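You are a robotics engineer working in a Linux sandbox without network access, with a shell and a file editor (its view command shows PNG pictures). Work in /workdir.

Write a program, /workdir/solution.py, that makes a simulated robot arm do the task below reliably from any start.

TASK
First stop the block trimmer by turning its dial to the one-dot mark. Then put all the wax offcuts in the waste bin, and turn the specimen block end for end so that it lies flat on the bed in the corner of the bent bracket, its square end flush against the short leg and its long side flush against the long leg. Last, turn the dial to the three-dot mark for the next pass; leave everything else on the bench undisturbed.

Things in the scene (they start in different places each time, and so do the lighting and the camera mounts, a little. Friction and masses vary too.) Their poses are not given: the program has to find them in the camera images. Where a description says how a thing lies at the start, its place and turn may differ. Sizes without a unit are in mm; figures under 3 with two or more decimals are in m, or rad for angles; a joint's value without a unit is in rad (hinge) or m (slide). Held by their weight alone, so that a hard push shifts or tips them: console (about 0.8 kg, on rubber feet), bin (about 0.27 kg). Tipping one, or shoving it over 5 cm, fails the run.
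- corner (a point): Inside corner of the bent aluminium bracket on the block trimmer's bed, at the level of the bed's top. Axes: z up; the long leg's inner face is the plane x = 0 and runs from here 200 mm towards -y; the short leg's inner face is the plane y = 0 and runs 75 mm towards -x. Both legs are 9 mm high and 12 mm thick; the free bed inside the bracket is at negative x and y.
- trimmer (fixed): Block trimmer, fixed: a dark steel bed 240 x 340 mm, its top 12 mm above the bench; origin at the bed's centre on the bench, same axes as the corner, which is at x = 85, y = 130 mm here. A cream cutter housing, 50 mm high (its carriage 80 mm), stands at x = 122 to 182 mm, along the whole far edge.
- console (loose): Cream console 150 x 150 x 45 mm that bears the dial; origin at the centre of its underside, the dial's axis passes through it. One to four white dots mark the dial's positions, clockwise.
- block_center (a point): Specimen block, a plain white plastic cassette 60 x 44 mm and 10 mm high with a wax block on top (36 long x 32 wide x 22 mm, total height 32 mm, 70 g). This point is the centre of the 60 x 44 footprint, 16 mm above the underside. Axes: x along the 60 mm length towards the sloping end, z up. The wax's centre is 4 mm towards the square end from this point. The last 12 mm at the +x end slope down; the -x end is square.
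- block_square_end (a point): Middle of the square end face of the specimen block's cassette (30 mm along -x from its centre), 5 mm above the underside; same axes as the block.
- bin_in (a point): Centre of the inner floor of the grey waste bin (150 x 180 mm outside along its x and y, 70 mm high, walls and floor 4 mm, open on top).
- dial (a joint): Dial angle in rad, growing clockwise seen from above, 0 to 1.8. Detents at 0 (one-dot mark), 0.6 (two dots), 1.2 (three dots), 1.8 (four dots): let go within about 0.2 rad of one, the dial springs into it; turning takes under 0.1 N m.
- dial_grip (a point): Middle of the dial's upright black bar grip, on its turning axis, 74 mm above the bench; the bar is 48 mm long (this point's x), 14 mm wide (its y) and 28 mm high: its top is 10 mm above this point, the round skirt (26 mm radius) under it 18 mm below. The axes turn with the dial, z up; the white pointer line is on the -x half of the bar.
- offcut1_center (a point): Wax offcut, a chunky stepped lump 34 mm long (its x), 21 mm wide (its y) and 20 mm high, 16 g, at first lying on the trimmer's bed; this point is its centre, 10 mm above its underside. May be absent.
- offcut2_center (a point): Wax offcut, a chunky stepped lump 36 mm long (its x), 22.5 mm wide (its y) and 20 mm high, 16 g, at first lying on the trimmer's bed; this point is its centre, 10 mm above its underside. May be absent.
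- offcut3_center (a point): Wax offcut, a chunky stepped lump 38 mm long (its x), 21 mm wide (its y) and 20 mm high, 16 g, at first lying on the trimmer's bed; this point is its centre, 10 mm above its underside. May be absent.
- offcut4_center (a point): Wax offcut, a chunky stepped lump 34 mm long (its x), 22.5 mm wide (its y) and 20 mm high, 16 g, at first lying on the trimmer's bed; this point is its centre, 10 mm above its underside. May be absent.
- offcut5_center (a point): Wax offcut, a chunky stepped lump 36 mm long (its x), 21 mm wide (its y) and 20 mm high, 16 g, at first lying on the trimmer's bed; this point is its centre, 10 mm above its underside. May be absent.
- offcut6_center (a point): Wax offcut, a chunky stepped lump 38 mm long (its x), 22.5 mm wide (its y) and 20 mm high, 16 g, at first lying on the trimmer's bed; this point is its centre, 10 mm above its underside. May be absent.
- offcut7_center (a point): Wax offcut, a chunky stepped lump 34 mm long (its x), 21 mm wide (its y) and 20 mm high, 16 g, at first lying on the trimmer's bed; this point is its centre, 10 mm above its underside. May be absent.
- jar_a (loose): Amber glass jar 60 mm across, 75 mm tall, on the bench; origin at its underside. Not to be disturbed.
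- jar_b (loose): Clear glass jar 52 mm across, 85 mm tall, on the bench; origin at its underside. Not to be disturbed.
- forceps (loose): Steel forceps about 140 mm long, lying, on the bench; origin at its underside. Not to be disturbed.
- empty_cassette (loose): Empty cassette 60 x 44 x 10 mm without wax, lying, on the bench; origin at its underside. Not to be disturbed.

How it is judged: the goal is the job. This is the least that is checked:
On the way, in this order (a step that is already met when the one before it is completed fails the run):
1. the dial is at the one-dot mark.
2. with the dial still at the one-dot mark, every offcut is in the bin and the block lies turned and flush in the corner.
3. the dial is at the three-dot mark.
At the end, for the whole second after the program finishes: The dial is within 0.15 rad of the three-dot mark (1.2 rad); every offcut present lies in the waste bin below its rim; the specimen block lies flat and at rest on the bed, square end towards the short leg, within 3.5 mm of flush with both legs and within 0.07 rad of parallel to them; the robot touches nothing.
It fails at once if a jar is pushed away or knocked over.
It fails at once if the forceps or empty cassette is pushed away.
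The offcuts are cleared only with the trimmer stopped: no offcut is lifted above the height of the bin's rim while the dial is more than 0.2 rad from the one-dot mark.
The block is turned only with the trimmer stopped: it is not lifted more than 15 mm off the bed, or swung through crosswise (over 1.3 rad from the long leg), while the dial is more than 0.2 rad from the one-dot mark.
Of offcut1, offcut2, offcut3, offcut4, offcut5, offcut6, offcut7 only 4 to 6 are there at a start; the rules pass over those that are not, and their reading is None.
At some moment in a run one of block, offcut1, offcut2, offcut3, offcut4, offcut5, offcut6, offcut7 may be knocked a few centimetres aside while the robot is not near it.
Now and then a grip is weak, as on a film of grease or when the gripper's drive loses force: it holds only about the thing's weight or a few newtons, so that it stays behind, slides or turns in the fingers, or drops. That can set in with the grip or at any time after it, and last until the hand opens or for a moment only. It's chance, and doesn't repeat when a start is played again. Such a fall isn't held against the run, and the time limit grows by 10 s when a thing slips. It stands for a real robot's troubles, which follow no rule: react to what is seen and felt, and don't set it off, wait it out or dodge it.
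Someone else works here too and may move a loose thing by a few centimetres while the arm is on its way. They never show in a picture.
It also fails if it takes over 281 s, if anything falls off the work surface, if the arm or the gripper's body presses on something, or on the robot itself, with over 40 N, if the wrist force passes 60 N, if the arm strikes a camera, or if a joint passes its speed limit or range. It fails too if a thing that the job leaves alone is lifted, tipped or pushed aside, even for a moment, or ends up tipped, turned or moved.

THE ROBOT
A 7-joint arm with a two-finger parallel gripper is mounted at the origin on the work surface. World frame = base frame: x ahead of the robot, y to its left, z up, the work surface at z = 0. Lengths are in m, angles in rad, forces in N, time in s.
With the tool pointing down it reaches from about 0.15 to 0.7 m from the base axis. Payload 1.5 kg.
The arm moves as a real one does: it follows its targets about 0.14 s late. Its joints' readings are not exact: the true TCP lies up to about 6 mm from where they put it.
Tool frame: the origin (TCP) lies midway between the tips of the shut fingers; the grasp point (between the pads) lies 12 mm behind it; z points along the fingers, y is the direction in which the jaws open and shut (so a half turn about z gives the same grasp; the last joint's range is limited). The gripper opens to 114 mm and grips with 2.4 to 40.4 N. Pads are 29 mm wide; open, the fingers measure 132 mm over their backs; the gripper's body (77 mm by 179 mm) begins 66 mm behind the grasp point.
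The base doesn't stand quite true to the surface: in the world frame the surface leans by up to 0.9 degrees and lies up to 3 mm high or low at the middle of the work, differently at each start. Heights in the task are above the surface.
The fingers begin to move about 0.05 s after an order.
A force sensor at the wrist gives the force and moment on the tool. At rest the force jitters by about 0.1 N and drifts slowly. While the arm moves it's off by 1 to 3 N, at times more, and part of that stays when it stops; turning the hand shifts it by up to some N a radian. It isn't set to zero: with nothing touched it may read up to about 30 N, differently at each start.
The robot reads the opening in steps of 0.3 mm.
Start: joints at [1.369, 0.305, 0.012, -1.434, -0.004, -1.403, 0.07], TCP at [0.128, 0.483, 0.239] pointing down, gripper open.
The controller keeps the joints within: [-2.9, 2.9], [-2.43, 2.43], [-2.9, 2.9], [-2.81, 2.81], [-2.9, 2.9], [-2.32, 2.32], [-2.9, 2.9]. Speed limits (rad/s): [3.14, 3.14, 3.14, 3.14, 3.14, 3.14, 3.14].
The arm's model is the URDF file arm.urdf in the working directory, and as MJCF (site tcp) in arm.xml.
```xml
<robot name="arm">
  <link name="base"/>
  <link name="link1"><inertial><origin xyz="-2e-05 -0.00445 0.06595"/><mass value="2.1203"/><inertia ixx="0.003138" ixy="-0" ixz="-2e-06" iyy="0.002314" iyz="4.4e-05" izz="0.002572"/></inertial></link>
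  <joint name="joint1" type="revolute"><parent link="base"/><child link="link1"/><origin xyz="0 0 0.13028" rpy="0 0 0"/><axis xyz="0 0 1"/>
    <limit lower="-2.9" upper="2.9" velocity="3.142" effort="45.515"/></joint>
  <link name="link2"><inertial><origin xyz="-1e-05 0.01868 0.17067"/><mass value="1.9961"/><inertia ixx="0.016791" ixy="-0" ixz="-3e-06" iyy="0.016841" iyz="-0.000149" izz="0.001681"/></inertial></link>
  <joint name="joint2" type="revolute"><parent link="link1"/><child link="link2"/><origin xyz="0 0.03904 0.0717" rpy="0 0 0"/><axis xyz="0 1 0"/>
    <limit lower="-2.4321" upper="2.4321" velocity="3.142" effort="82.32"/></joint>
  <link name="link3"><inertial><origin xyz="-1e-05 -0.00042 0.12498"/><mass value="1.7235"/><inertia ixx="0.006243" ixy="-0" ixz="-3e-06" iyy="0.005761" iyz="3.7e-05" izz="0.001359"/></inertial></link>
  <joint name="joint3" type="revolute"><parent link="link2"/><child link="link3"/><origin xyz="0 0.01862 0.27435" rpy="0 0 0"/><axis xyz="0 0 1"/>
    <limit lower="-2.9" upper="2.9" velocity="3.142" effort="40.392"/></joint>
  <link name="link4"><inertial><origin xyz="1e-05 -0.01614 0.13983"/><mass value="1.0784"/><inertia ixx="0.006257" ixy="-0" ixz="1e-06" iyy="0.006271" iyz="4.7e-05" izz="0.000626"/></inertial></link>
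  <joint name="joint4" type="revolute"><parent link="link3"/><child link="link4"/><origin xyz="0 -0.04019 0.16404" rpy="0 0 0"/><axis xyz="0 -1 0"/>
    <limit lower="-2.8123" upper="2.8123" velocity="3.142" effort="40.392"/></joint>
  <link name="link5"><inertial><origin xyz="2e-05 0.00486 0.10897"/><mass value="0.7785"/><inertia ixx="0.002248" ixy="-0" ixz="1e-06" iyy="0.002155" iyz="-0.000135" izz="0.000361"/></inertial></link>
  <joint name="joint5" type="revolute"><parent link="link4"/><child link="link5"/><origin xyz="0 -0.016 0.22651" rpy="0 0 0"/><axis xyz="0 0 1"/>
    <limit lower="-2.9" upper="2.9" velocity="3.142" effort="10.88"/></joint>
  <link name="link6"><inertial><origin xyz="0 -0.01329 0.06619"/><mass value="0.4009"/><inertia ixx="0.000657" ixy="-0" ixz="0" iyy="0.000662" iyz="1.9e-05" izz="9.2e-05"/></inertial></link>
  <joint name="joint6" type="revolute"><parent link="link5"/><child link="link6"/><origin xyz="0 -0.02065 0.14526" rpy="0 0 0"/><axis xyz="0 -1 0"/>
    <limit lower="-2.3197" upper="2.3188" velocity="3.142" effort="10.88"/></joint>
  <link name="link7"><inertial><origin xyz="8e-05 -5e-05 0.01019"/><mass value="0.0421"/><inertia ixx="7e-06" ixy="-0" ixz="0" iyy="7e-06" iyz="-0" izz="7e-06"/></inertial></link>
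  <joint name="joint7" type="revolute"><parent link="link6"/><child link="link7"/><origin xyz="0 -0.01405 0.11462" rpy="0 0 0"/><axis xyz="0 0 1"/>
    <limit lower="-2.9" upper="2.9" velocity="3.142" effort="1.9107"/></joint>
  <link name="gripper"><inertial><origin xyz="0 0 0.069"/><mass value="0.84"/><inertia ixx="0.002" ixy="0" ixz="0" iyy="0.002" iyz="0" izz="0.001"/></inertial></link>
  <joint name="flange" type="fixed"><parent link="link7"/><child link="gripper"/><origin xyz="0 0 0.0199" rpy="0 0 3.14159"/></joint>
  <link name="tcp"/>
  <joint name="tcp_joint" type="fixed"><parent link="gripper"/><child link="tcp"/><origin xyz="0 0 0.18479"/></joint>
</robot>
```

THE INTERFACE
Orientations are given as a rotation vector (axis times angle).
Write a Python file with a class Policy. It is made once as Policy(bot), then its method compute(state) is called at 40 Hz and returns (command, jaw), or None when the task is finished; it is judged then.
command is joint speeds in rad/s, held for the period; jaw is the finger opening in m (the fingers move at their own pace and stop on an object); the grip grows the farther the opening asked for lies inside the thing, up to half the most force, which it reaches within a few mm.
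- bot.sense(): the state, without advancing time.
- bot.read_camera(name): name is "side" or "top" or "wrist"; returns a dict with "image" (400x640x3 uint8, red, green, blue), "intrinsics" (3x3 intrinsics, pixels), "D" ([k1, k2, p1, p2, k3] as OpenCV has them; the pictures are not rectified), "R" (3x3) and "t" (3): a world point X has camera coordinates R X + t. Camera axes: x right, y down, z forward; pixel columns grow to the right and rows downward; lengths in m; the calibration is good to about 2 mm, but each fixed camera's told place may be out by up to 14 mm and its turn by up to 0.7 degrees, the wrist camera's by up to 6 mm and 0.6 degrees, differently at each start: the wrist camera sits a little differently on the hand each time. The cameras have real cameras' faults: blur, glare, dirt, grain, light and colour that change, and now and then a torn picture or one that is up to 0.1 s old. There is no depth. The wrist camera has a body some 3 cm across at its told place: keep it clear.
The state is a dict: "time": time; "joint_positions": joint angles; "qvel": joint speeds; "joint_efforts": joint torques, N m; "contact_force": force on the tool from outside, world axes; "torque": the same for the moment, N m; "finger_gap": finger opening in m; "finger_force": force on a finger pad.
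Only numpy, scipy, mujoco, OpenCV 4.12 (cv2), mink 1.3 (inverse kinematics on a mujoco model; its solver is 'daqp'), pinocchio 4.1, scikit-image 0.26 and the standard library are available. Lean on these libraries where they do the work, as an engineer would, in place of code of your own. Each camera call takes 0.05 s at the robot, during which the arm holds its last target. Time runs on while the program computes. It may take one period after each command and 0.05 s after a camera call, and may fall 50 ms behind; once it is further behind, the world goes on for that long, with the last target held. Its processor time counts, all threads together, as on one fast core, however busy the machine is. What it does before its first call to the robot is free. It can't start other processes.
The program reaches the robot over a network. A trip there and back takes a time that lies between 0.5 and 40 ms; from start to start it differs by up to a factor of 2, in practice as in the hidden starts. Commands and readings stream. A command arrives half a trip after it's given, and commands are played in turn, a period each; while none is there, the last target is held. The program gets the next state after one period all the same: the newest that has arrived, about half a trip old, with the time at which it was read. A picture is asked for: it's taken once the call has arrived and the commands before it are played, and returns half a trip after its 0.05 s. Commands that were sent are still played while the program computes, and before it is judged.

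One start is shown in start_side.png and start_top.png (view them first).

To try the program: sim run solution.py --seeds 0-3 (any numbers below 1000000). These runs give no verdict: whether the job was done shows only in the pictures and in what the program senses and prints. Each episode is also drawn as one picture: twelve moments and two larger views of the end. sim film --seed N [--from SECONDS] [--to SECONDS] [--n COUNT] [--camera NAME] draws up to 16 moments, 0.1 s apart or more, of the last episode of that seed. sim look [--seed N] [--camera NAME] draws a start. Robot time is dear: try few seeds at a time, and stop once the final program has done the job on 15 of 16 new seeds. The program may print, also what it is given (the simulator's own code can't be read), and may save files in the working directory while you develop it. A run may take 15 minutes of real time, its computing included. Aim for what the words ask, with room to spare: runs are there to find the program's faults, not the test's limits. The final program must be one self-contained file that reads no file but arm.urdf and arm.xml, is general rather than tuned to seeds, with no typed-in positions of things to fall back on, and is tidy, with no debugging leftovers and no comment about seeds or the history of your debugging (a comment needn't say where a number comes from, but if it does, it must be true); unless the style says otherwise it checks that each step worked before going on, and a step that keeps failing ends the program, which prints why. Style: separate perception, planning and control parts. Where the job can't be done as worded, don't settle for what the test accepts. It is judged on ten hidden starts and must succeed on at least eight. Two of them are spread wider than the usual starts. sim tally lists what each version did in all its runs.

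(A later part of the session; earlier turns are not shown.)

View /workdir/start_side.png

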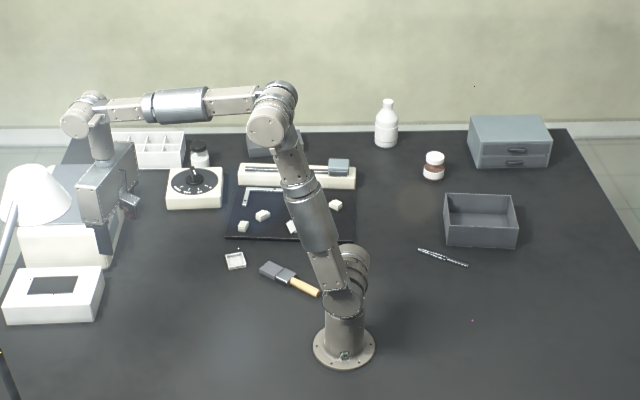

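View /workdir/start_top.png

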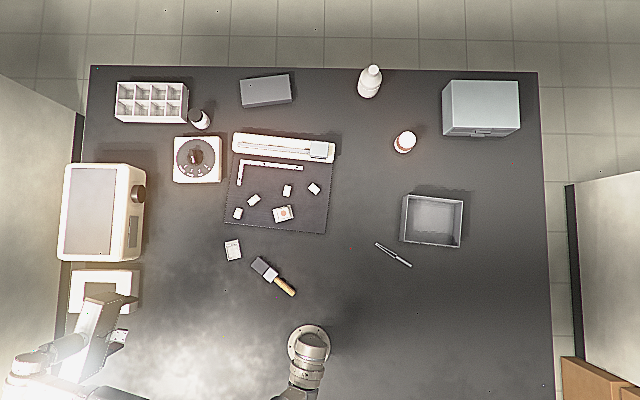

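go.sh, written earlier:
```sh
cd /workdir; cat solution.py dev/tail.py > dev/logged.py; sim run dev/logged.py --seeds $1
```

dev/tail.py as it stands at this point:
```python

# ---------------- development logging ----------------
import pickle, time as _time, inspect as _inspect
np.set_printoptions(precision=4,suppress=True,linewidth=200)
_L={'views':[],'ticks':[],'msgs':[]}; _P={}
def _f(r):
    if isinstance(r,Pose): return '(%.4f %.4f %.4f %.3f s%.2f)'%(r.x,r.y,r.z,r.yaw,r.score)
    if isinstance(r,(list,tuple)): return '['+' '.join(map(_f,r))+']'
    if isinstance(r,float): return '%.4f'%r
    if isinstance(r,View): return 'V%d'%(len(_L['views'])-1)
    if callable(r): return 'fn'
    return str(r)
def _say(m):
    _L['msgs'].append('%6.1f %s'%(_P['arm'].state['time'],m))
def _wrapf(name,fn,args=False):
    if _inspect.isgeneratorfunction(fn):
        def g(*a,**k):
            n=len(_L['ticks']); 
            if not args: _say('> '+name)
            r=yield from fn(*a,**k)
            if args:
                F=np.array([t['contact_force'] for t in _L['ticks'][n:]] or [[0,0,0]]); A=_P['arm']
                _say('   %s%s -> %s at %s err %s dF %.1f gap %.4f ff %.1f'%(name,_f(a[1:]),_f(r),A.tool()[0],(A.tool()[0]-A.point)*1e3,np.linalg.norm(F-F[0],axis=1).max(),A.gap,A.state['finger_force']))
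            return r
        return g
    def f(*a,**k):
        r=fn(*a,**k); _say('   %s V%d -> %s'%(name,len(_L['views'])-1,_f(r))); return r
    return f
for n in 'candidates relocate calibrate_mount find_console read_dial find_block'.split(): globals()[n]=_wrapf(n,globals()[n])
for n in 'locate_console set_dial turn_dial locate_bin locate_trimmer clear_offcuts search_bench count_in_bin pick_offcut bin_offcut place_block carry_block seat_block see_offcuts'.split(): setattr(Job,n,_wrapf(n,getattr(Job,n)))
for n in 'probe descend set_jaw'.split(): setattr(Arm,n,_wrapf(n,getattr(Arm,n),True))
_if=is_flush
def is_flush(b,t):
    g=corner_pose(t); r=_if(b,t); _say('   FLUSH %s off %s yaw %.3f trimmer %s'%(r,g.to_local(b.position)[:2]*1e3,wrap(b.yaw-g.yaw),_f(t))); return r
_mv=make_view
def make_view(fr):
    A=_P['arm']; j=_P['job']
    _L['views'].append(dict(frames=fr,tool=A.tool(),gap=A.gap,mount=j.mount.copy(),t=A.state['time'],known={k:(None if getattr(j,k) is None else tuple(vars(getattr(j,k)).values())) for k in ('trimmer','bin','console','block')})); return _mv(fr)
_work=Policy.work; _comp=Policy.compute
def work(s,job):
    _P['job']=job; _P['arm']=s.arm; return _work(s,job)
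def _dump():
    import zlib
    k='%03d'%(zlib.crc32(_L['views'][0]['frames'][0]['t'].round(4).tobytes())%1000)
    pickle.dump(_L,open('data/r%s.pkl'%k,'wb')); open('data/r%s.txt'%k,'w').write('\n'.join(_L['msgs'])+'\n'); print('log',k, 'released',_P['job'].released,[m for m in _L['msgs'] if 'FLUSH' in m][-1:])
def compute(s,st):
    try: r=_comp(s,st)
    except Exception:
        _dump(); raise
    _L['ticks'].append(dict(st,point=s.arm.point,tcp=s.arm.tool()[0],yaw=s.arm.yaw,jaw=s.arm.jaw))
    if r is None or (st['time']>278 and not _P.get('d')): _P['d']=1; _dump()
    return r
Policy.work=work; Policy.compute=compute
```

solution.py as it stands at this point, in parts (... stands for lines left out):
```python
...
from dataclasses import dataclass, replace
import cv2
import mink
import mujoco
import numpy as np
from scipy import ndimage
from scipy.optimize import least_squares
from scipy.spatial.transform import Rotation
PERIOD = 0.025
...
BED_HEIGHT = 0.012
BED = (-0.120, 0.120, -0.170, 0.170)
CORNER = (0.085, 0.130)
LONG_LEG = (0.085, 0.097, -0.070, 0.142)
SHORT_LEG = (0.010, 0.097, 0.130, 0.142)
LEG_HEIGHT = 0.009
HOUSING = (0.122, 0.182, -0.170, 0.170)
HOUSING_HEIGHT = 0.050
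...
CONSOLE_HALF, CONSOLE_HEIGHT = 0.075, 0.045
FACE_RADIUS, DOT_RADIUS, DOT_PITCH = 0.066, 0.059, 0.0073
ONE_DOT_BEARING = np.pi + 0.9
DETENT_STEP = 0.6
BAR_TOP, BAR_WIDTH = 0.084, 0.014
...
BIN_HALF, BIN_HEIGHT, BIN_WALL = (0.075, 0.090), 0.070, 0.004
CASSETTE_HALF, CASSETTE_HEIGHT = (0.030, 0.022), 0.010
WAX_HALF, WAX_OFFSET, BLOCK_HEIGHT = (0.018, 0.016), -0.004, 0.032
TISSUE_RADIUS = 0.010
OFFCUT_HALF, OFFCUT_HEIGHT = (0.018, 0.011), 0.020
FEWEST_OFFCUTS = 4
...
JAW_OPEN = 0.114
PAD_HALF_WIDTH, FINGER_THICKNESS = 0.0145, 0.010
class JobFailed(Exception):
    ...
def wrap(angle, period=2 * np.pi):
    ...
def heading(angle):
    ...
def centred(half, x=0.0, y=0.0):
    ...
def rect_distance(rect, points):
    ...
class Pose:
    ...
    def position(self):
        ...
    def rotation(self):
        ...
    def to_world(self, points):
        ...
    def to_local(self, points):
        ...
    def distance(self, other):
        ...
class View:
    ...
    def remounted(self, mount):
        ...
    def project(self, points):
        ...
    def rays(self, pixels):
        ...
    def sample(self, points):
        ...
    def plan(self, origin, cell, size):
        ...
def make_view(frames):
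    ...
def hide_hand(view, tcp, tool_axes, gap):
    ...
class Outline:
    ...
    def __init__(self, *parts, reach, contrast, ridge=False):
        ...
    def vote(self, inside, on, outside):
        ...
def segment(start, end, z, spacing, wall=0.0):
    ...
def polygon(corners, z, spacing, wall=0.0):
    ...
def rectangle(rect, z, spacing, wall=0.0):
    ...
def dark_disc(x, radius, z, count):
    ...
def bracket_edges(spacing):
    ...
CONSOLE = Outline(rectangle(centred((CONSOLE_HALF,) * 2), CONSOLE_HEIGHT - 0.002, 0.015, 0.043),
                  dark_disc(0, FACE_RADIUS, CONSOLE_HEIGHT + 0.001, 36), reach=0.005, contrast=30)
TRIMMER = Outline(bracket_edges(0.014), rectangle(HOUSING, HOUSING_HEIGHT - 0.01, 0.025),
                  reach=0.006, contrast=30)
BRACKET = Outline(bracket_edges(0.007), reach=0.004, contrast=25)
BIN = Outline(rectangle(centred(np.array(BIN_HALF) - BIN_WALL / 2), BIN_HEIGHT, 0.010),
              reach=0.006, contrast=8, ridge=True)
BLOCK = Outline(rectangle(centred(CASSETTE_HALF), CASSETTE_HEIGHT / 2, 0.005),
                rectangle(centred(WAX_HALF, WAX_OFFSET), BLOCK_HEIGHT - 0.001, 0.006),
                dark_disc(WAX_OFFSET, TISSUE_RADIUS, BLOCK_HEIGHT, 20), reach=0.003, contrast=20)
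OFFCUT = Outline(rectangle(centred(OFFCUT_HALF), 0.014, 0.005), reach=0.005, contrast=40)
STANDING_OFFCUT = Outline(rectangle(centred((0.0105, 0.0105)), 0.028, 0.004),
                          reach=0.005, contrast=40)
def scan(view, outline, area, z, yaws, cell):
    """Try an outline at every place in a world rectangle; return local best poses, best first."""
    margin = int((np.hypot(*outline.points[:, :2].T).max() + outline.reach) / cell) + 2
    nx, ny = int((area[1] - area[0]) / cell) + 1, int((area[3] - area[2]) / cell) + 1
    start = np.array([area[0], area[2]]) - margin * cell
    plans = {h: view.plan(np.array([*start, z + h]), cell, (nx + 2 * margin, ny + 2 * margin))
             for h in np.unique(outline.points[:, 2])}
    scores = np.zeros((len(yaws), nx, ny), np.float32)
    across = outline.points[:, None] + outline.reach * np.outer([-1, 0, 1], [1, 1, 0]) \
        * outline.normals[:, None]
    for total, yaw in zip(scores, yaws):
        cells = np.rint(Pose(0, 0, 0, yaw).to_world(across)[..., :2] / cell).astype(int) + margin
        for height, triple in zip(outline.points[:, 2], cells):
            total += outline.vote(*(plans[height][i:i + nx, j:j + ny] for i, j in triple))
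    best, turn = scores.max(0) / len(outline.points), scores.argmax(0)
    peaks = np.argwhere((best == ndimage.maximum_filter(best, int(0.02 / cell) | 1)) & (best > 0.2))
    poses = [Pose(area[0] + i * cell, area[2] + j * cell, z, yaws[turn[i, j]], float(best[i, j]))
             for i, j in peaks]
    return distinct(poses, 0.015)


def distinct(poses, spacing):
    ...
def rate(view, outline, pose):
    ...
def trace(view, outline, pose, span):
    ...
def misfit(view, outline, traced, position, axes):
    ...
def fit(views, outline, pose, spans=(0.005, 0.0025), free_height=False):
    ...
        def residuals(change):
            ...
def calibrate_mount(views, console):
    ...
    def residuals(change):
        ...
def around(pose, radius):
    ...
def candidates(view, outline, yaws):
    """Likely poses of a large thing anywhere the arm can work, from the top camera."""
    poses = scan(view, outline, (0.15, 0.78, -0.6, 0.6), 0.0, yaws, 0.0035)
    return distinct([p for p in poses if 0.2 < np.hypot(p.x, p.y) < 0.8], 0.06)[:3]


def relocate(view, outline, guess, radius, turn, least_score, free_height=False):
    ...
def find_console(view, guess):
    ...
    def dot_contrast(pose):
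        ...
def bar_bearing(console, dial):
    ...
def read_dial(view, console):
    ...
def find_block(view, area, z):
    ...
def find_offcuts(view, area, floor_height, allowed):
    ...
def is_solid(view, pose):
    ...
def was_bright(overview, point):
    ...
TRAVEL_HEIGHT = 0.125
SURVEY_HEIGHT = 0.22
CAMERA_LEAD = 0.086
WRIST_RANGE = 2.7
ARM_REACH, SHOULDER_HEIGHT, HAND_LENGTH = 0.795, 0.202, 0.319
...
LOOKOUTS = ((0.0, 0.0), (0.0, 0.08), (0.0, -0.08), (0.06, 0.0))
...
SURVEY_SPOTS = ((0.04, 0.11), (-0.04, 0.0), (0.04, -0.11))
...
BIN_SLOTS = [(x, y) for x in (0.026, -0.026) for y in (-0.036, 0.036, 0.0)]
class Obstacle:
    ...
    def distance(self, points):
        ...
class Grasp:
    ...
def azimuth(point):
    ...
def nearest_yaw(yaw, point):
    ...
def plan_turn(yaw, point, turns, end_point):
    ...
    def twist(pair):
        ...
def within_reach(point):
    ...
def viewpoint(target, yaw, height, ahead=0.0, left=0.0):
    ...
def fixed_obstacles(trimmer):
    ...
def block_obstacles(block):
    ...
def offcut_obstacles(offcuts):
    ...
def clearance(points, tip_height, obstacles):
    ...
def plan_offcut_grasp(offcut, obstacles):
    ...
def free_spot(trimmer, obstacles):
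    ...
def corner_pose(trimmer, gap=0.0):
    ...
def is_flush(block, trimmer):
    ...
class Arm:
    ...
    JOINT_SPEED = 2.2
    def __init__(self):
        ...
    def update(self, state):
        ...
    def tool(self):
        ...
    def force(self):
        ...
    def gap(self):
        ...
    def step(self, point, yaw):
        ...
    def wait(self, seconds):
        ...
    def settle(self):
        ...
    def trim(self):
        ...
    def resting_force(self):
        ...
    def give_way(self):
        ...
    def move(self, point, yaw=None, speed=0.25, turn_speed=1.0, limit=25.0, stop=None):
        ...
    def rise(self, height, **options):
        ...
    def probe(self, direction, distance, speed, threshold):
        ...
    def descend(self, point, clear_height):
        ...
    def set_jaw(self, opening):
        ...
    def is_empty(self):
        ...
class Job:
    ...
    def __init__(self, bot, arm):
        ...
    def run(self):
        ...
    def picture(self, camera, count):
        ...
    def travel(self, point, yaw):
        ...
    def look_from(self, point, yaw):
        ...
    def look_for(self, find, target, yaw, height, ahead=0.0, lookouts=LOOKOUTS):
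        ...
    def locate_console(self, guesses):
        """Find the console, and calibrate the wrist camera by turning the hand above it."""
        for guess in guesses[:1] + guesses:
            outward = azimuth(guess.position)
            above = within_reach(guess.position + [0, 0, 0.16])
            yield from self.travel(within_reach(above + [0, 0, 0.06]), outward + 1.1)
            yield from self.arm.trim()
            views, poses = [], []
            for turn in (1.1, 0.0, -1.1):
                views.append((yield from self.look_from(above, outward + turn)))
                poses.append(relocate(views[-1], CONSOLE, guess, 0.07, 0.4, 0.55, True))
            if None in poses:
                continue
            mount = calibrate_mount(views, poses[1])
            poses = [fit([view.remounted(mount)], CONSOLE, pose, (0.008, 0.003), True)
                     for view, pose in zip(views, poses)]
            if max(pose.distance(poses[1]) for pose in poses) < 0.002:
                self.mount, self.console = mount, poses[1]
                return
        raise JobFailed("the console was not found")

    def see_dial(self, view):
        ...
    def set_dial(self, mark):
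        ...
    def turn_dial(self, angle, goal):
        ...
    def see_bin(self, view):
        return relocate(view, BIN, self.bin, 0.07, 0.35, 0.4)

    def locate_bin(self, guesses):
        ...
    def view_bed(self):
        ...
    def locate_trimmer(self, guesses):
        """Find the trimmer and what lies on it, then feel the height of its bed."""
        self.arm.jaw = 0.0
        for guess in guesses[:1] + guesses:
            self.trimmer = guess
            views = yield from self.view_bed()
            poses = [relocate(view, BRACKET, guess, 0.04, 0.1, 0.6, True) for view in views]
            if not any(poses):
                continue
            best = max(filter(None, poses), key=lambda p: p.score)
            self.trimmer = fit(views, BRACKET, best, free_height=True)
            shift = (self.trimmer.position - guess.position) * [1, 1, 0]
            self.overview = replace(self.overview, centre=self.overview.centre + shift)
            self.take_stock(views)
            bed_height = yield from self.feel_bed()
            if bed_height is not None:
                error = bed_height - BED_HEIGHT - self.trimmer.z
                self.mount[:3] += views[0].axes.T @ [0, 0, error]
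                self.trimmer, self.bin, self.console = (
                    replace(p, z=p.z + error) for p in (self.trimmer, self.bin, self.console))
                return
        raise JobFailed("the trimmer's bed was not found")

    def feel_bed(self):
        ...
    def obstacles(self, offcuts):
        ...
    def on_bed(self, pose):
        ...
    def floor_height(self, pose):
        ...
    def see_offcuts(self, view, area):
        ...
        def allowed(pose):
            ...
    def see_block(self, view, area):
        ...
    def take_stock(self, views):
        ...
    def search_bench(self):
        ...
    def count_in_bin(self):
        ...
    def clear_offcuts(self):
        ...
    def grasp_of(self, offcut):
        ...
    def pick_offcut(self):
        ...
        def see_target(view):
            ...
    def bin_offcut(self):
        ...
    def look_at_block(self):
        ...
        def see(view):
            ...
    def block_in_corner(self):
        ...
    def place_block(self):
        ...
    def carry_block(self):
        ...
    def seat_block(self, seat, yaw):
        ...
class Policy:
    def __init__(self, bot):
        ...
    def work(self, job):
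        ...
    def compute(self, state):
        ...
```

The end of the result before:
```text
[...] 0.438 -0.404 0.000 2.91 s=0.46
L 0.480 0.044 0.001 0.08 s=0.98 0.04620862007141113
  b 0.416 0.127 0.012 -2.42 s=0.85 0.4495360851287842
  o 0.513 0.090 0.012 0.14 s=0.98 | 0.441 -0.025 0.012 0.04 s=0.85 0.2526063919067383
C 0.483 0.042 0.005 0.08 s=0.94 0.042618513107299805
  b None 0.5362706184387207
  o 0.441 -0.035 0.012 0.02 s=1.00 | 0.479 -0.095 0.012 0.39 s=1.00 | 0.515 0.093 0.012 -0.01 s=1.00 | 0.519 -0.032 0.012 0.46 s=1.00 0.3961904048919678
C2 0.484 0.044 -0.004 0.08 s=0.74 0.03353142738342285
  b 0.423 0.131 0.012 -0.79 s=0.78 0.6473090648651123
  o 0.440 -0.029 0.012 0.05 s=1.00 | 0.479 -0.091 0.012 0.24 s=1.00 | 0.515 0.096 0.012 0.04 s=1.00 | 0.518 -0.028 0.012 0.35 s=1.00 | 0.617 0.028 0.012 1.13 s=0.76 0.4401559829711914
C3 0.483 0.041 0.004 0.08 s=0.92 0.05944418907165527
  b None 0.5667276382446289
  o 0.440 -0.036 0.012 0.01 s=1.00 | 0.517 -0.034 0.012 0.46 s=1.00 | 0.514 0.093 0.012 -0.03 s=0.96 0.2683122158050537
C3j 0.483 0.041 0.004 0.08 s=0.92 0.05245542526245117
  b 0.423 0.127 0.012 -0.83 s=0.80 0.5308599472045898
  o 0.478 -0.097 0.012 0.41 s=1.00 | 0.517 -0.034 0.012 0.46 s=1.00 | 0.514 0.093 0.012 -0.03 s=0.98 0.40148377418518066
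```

```bash
cd /workdir; python - <<'E'
import sys,pickle; sys.path.insert(0,'.')
from solution import *
np.set_printoptions(precision=0,suppress=True,linewidth=200)
v,l=pickle.load(open('data/a9.pkl','rb'))
fr=[c for c in v if c['tag']=='R']; V=make_view(fr); c=fr[-1]; hide_hand(V,c['p'],c['Rt'],c['gap'])
b=relocate(V,BIN,Pose(.444,-.39,0,2.9),.07,.35,0); print(b)
off=np.arange(-.009,.0091,.001)
print(V.sample(b.to_world(BIN.points[::4,None]+off[:,None]*BIN.normals[::4,None])))
E
bash dev/go.sh 1,9
```

```text
Pose(x=np.float64(0.43849103253979455), y=np.float64(-0.4043349112902025), z=np.float64(4.173504461653224e-06), yaw=np.float64(2.913861507806612), score=0.4623015663840554)
[[112. 110. 109. 108. 107. 106. 107. 122. 153. 179. 182. 154. 117. 101. 101. 103. 104. 105. 106.]
 [114. 113. 112. 110. 106. 105. 109. 126. 153. 174. 176. 148. 114. 101. 101. 102. 102. 103. 103.]
 [125. 123. 122. 119. 115. 112. 117. 136. 164. 188. 185. 149. 116. 106. 108. 109. 110. 110. 109.]
 [ 80.  79.  79.  79.  79.  84. 102. 139. 176. 200. 190. 145. 113. 106. 107. 108. 109. 109. 109.]
 [ 92.  92.  92.  92.  93.  93.  93.  97. 113. 142. 165. 167. 143. 116. 115. 143. 169. 167. 138.]
 [ 95.  96.  96.  96.  96.  96.  97. 104. 122. 148. 168. 171. 152. 124. 103.  93.  87.  82.  80.]
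 [ 98.  97.  97.  97.  97.  97.  97. 104. 123. 149. 166. 167. 150. 126. 110. 106. 105. 106. 106.]
 [ nan  nan  nan  nan  nan  nan  nan  nan  nan  nan  nan  nan  nan  nan  nan  nan  nan  nan  nan]
 [ nan  nan  nan  nan  nan  nan  nan  nan  nan  nan  nan  nan  nan  nan  nan  nan  nan  nan  nan]
 [ nan  nan  nan  nan  nan  nan  nan  nan  nan  nan  nan  nan  nan  nan  nan  nan  nan  nan  nan]
 [150. 150. 150. 150. 150. 150. 150. 151. 151. 151. 155. 167. 182. 187. 175. 149. 119.  98.  90.]
 [148. 148. 148. 147. 147. 147. 147. 148. 148. 149. 151. 161. 174. 181. 173. 149. 116.  96.  91.]
 [143. 142. 140. 138. 137. 136. 134. 132. 132. 139. 154. 163. 153. 127. 100.  89.  88.  88.  89.]
 [167. 168. 168. 168. 167. 163. 160. 158. 156. 156. 159. 158. 141. 112.  92.  86.  86.  87.  88.]
 [182. 183. 182. 181. 180. 177. 174. 173. 172. 174. 176. 170. 145. 111.  88.  83.  84.  85.  87.]
 [164. 164. 164. 163. 162. 159. 157. 157. 162. 173. 183. 173. 142. 106.  86.  81.  81.  82.  84.]
 [116. 116. 116. 114. 112. 109. 107. 111. 132. 163. 177. 164. 129.  95.  82.  81.  82.  83.  85.]]
seed 1: stopped at 187.97 s: the program stopped with an error, or used up its computing time (187.97 s, 3.56 s of it while the program computed)
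  peaks (forces smoothed over 0.04 s; joint_speed as a share of its limit): {'wrist_N': 11.79, 'joint_speed': 0.72}; upsets: ['offcut4 knocked at 44.1 s']
  printed:
    Traceback (most recent call last):
      File "/workdir/dev/logged.py", line 1217, in compute
        if r is None or (st['time']>278 and not _P.get('d')): _P['d']=1; _dump()
                                                                         ~~~~~^^
      File "/workdir/dev/logged.py", line 1211, in _dump
        pickle.dump(_L,open('data/r%s.pkl'%k,'wb')); open('data/r%s.txt'%k,'w').write('\n'.join(_L['msgs'])+'\n'); print('log',k, 'released',_P['job'].released,[m for m in _L['msgs'] if 'FLUSH' in m][-1:])
        ~~~~~~~~~~~^^^^^^^^^^^^^^^^^^^^^^^^^^^^^^^^
    OSError: [Errno 27] File too large
    An offcut slipped from the fingers.
    Done: offcuts in the bin, block in the corner, dial at three dots.
seed 9: stopped at 184.39 s: the program stopped with an error, or used up its computing time (184.39 s, 4.25 s of it while the program computed)
  peaks (forces smoothed over 0.04 s; joint_speed as a share of its limit): {'wrist_N': 11.59, 'joint_speed': 0.6}; upsets: ['bin was moved 22 mm at 21.6 s', 'offcut6 knocked at 43.0 s']
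  printed:
    Traceback (most recent call last):
      File "/workdir/dev/logged.py", line 1217, in compute
        if r is None or (st['time']>278 and not _P.get('d')): _P['d']=1; _dump()
                                                                         ~~~~~^^
      File "/workdir/dev/logged.py", line 1211, in _dump
        pickle.dump(_L,open('data/r%s.pkl'%k,'wb')); open('data/r%s.txt'%k,'w').write('\n'.join(_L['msgs'])+'\n'); print('log',k, 'released',_P['job'].released,[m for m in _L['msgs'] if 'FLUSH' in m][-1:])
        ~~~~~~~~~~~^^^^^^^^^^^^^^^^^^^^^^^^^^^^^^^^
    OSError: [Errno 27] File too large
    Done: offcuts in the bin, block in the corner, dial at three dots.
seed 1 drawn, picture: /workdir/pics/film_6_1.png
seed 9 drawn, picture: /workdir/pics/film_6_9.png
2 run
```

View /workdir/pics/film_6_1.png

View /workdir/pics/film_6_9.png

```bash
cd /workdir; ls -la data; df -h . | tail -1
```

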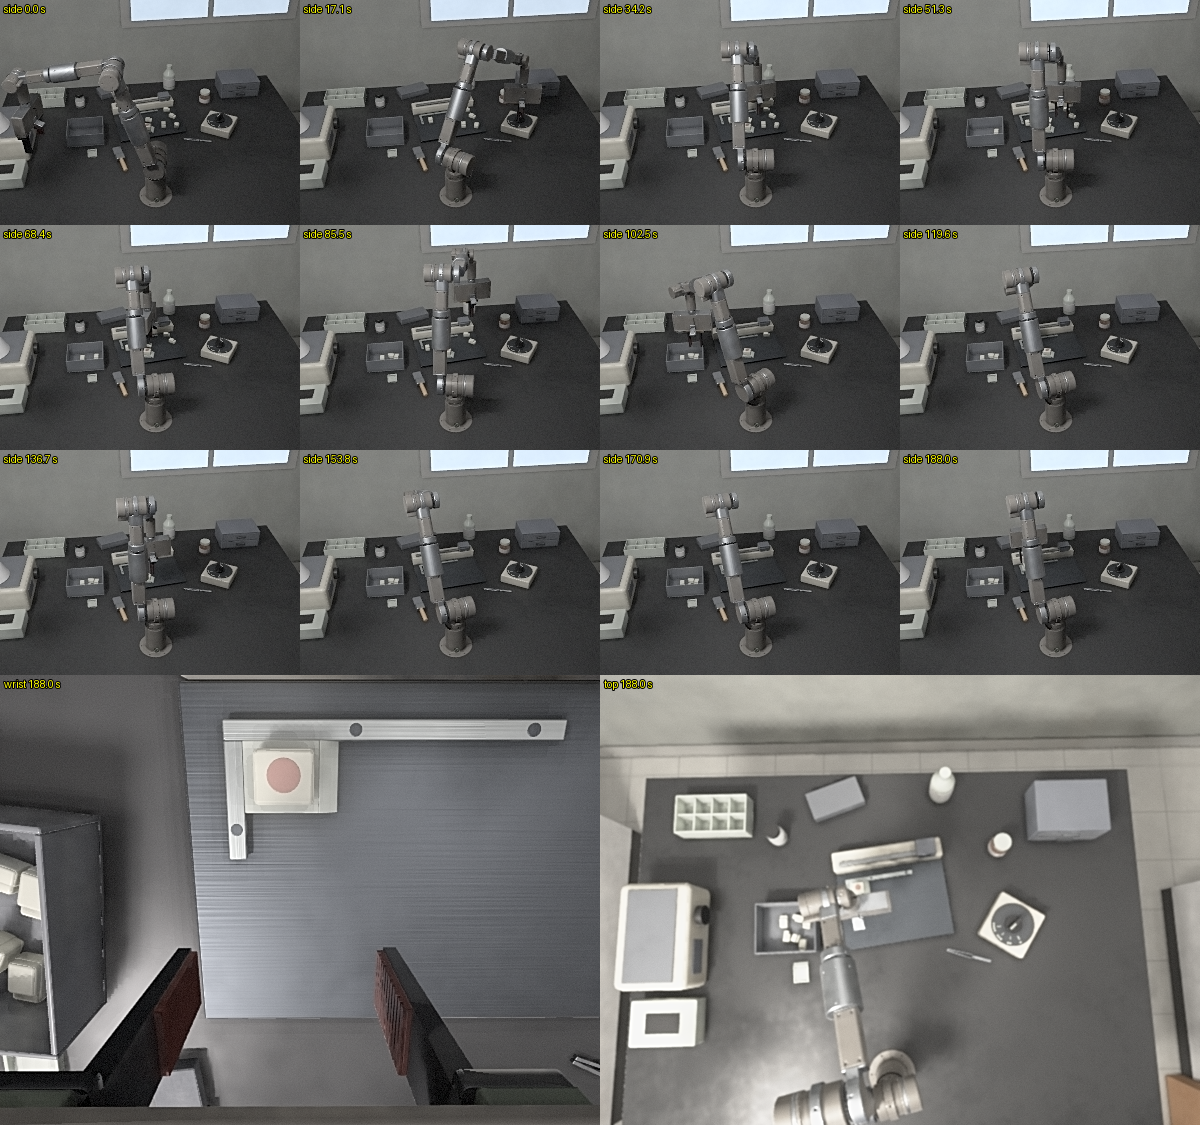

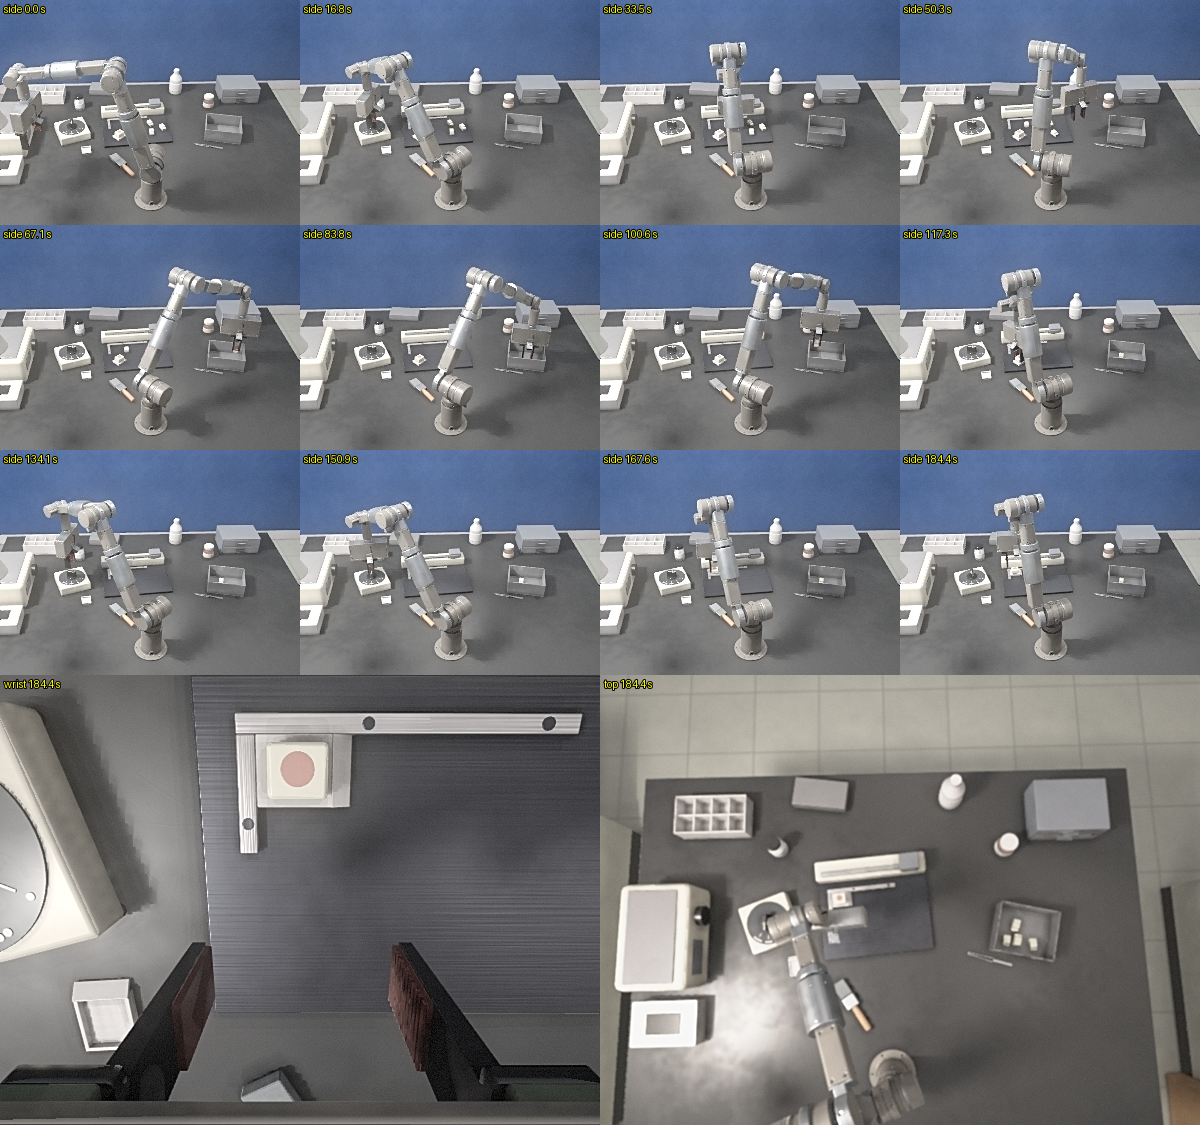

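```text
total 143356
drwxr-xr-x 2 agent agent     4096 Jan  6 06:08 .
drwxr-xr-x 5 agent agent     4096 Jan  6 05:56 ..
-rw-r--r-- 1 agent agent 12569196 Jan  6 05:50 a9.pkl
-rw-r--r-- 1 agent agent 67108864 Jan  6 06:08 r559.pkl
-rw-r--r-- 1 agent agent 67108864 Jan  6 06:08 r795.pkl
/dev/vda        252G  2.1G   80G   3% /
```

```bash
cd /workdir; rm data/r*.pkl; python - <<'E'
s=open('dev/tail.py').read()
s=s.replace("dict(frames=fr,","dict(frame=dict(fr[-1],image=np.median([f['image'] for f in fr],axis=0).astype('u1') if 0 else cv2.imencode('.jpg',(np.maximum(np.minimum(fr[0]['image'],fr[1]['image']),np.minimum(np.maximum(fr[0]['image'],fr[1]['image']),fr[2]['image'])))[...,::-1],[1,97])[1]),")
s=s.replace("['frames'][0]['t']","['frame']['t']")
open('dev/tail.py','w').write(s)
s=open('solution.py').read()
s=s.replace("""    scores = np.zeros((len(yaws)""","""    crests = {h: cv2.dilate(plan, np.ones((2, 2), np.uint8)) if outline.ridge else plan
              for h, plan in plans.items()}
    scores = np.zeros((len(yaws)""") if 0 else s
s=s.replace("return relocate(view, BIN, self.bin, 0.07, 0.35, 0.4)","return relocate(view, BIN, self.bin, 0.07, 0.35, 0.4, free_height=True)")
s=s.replace("""    return distinct([p for p in poses if 0.2 < np.hypot(p.x, p.y) < 0.8], 0.06)[:3]""","""    poses = distinct([p for p in poses if 0.2 < np.hypot(p.x, p.y) < 0.8], 0.04)[:6]
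    return distinct([fit([view], outline, pose, free_height=True) for pose in poses], 0.06)[:3]""")
s=s.replace("""            self.trimmer = guess
""","""            self.trimmer = guess = replace(guess, z=self.console.z)
""")
s=s.replace("""        for guess in guesses[:1] + guesses:
            outward""","""        for guess in guesses[:1] + guesses:
            guess = replace(guess, z=0.0)
            outward""")
open('solution.py','w').write(s)
E
OMP_NUM_THREADS=1 python dev/t1.py 2>&1 | cut -c1-130| head -42; bash dev/go.sh 9,2,8
```

```text
[ WARN:0@25.887] global loadsave.cpp:1063 imwrite_ Unsupported depth image for selected encoder is fallbacked to CV_8U.
0 con 0.474 0.375 -0.011 0.34 s=0.91 | 0.451 -0.373 0.019 1.35 s=0.47 | 0.497 0.134 0.017 0.07 s=0.38
  tri 0.486 0.047 0.011 0.08 s=0.96 | 0.418 -0.441 0.019 -0.20 s=0.53 | 0.486 -0.039 0.035 0.04 s=0.52
  bin 0.444 -0.394 -0.009 2.92 s=0.87 | 0.638 0.081 0.021 0.08 s=0.38 | 0.458 -0.335 -0.008 2.90 s=0.37 2.276623487472534
1 con 0.448 -0.371 -0.005 1.01 s=1.00 | 0.455 0.326 0.037 0.01 s=0.50 | 0.641 -0.086 0.007 0.11 s=0.36
  tri 0.524 -0.013 0.008 0.13 s=0.92 | 0.512 0.052 0.017 0.10 s=0.64 | 0.450 0.307 -0.073 -0.00 s=0.52
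  bin 0.456 0.321 -0.019 0.00 s=0.98 | 0.458 0.385 -0.034 -0.02 s=0.32 | 0.434 0.474 0.003 1.57 s=0.27 1.8480713367462158
2 con 0.422 -0.415 -0.012 1.35 s=0.91 | 0.618 -0.065 -0.008 1.39 s=0.40 | 0.633 -0.220 0.011 -0.07 s=0.29
  tri 0.544 -0.119 0.009 -0.17 s=0.95 | 0.556 -0.028 0.026 -0.18 s=0.56 | 0.534 -0.222 -0.006 -0.13 s=0.44
  bin 0.480 0.325 0.009 2.92 s=0.68 | 0.603 -0.083 -0.006 2.97 s=0.30 | 0.181 0.284 0.014 -0.01 s=0.18 2.3285105228424072
3 con 0.550 -0.352 0.012 1.12 s=1.00 | 0.501 0.510 0.072 1.53 s=0.38 | 0.631 0.062 0.027 -0.03 s=0.35
  tri 0.572 0.001 0.019 -0.02 s=0.95 | 0.571 0.092 0.033 -0.03 s=0.55
  bin 0.550 0.379 -0.013 3.11 s=0.91 | 0.546 0.085 0.011 1.54 s=0.32 | 0.624 0.066 0.014 -0.03 s=0.32 1.4561395645141602
4 con 0.430 -0.418 0.005 1.31 s=1.00 | 0.573 0.310 0.063 1.51 s=0.51 | 0.605 0.034 0.037 1.40 s=0.40
  tri 0.548 -0.015 -0.001 -0.16 s=0.92 | 0.561 0.071 0.008 -0.17 s=0.53 | 0.535 -0.078 0.012 -0.16 s=0.52
  bin 0.584 0.313 -0.022 3.08 s=0.98 | 0.555 0.066 -0.004 1.39 s=0.31 | 0.588 0.381 -0.019 3.08 s=0.28 1.7943198680877686
5 con 0.490 0.365 0.018 0.16 s=0.97 | 0.567 -0.353 0.078 1.43 s=0.61 | 0.623 -0.015 0.010 1.49 s=0.42
  tri 0.557 -0.075 0.018 -0.09 s=0.93 | 0.566 -0.451 -0.029 -0.15 s=0.46 | 0.555 -0.180 0.006 -0.03 s=0.40
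  bin 0.575 -0.389 0.001 2.99 s=1.00 | 0.578 -0.030 -0.027 3.05 s=0.27 1.8865306377410889
6 con 0.600 0.427 0.003 0.13 s=1.00 | 0.624 0.166 -0.014 1.49 s=0.46 | 0.701 -0.003 -0.002 1.50 s=0.36
  tri 0.593 0.100 0.019 -0.08 s=0.95 | 0.601 0.200 0.022 -0.10 s=0.55 | 0.587 0.030 0.022 -0.09 s=0.55
  bin 0.572 -0.343 0.007 0.14 s=0.98 | 0.651 0.178 -0.003 3.06 s=0.31 | 0.449 0.478 -0.008 -0.01 s=0.18 2.2264041900634766
7 con 0.571 -0.384 0.023 0.11 s=1.00 | 0.562 0.287 0.065 1.40 s=0.48 | 0.584 0.100 0.028 1.44 s=0.42
  tri 0.559 0.017 0.019 -0.13 s=0.92 | 0.573 0.126 0.022 -0.13 s=0.50 | 0.545 -0.082 0.022 -0.13 s=0.48
  bin 0.572 0.315 0.001 2.97 s=1.00 | 0.617 0.053 -0.005 3.01 s=0.24 1.7871167659759521
8 con 0.571 0.442 0.024 1.34 s=1.00 | 0.561 0.205 0.001 0.05 s=0.38 | 0.655 0.048 0.005 0.01 s=0.33
  tri 0.540 0.138 0.022 0.03 s=0.93 | 0.537 0.243 0.024 0.03 s=0.63 | 0.540 0.077 0.030 0.02 s=0.58
  bin 0.366 -0.307 -0.007 2.97 s=1.00 | 0.377 -0.247 -0.000 2.95 s=0.35 | 0.607 0.180 0.004 0.02 s=0.27 1.8962924480438232
9 con 0.475 0.375 -0.011 0.34 s=0.94 | 0.450 -0.373 0.017 1.36 s=0.43 | 0.500 0.133 -0.001 0.07 s=0.40
  tri 0.486 0.047 0.010 0.08 s=0.95 | 0.479 0.110 0.022 0.07 s=0.57 | 0.489 -0.038 0.028 0.06 s=0.55
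  bin 0.444 -0.394 -0.006 2.92 s=0.91 | 0.645 0.008 -0.006 0.00 s=0.27 | 0.640 0.103 0.001 0.08 s=0.11 3.0521914958953857
10 con 0.530 -0.416 -0.006 1.15 s=1.00 | 0.640 -0.022 0.002 1.42 s=0.40 | 0.760 -0.044 0.062 1.39 s=0.29
  tri 0.567 -0.102 0.012 -0.16 s=0.92 | 0.574 -0.042 0.019 -0.16 s=0.68 | 0.638 0.199 -0.065 -0.14 s=0.53
  bin 0.632 0.215 0.003 3.01 s=1.00 | 0.618 0.139 0.009 2.97 s=0.38 | 0.625 -0.041 -0.000 2.98 s=0.32 1.5528063774108887
11 con 0.522 0.372 -0.022 1.25 s=0.88 | 0.538 -0.439 0.067 -0.01 s=0.51 | 0.539 -0.011 -0.021 1.42 s=0.43
  tri 0.505 -0.073 0.010 -0.16 s=0.91 | 0.494 -0.133 0.016 -0.16 s=0.57 | 0.517 0.017 0.023 -0.16 s=0.45
  bin 0.544 -0.443 -0.007 -0.01 s=0.81 | 0.666 -0.063 -0.003 2.98 s=0.15 1.3594200611114502
12 con 0.584 -0.412 0.001 1.54 s=0.98 | 0.540 -0.003 -0.030 1.44 s=0.43 | 0.599 -0.171 0.016 1.41 s=0.41
  tri 0.505 -0.067 0.018 -0.14 s=0.98 | 0.517 0.026 0.019 -0.13 s=0.62 | 0.490 -0.150 0.033 -0.14 s=0.46
  bin 0.639 0.238 0.010 -0.01 s=0.88 | 0.566 -0.004 0.003 3.00 s=0.34 | 0.416 0.483 -0.008 3.10 s=0.27 1.5780963897705078
0.465 0.368 0.001 0.35 s=0.93 1.2699999999999994 0.43967199325561523
0.433 -0.403 -0.009 2.92 s=0.23
seed 9: ran (211.7 s, 4.17 s of it while the program computed)
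  peaks (forces smoothed over 0.04 s; joint_speed as a share of its limit): {'wrist_N': 14.49, 'joint_speed': 0.57}; upsets: ['bin was moved 22 mm at 21.5 s', 'offcut6 knocked at 48.1 s']
  printed:
    Done: offcuts in the bin, block in the corner, dial at three dots.
    log 559 released 4 [' 209.8    FLUSH True off [ 1.3476 -0.2687] yaw 0.019 trimmer (0.4791 0.0463 0.0019 0.079 s0.86)']
seed 2: ran (168.45 s, 3.79 s of it while the program computed)
  peaks (forces smoothed over 0.04 s; joint_speed as a share of its limit): {'wrist_N': 10.03, 'joint_speed': 0.61}; upsets: ['bin was moved 19 mm at 25.7 s', 'offcut7 knocked at 55.0 s']
  printed:
    Done: offcuts in the bin, block in the corner, dial at three dots.
    log 540 released 6 [' 166.6    FLUSH True off [ 0.6483 -0.155 ] yaw -0.008 trimmer (0.5367 -0.1296 0.0019 -0.131 s0.75)']
seed 8: ran (241.96 s, 4.74 s of it while the program computed)
  peaks (forces smoothed over 0.04 s; joint_speed as a share of its limit): {'wrist_N': 15.36, 'joint_speed': 0.65}; upsets: ['offcut5 knocked at 16.1 s', 'bin was moved 16 mm at 21.5 s']
  printed:
    Stopped: the bed does not stay as it was left.
    log 817 released 5 [' 228.7    FLUSH False off [-2.8978  3.9619] yaw 1.612 trimmer (0.5187 0.1268 0.0026 0.077 s0.92)']
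seed 2 drawn, picture: /workdir/pics/film_9_2.png
seed 8 drawn, picture: /workdir/pics/film_9_8.png
seed 9 drawn, picture: /workdir/pics/film_9_9.png
3 run
```

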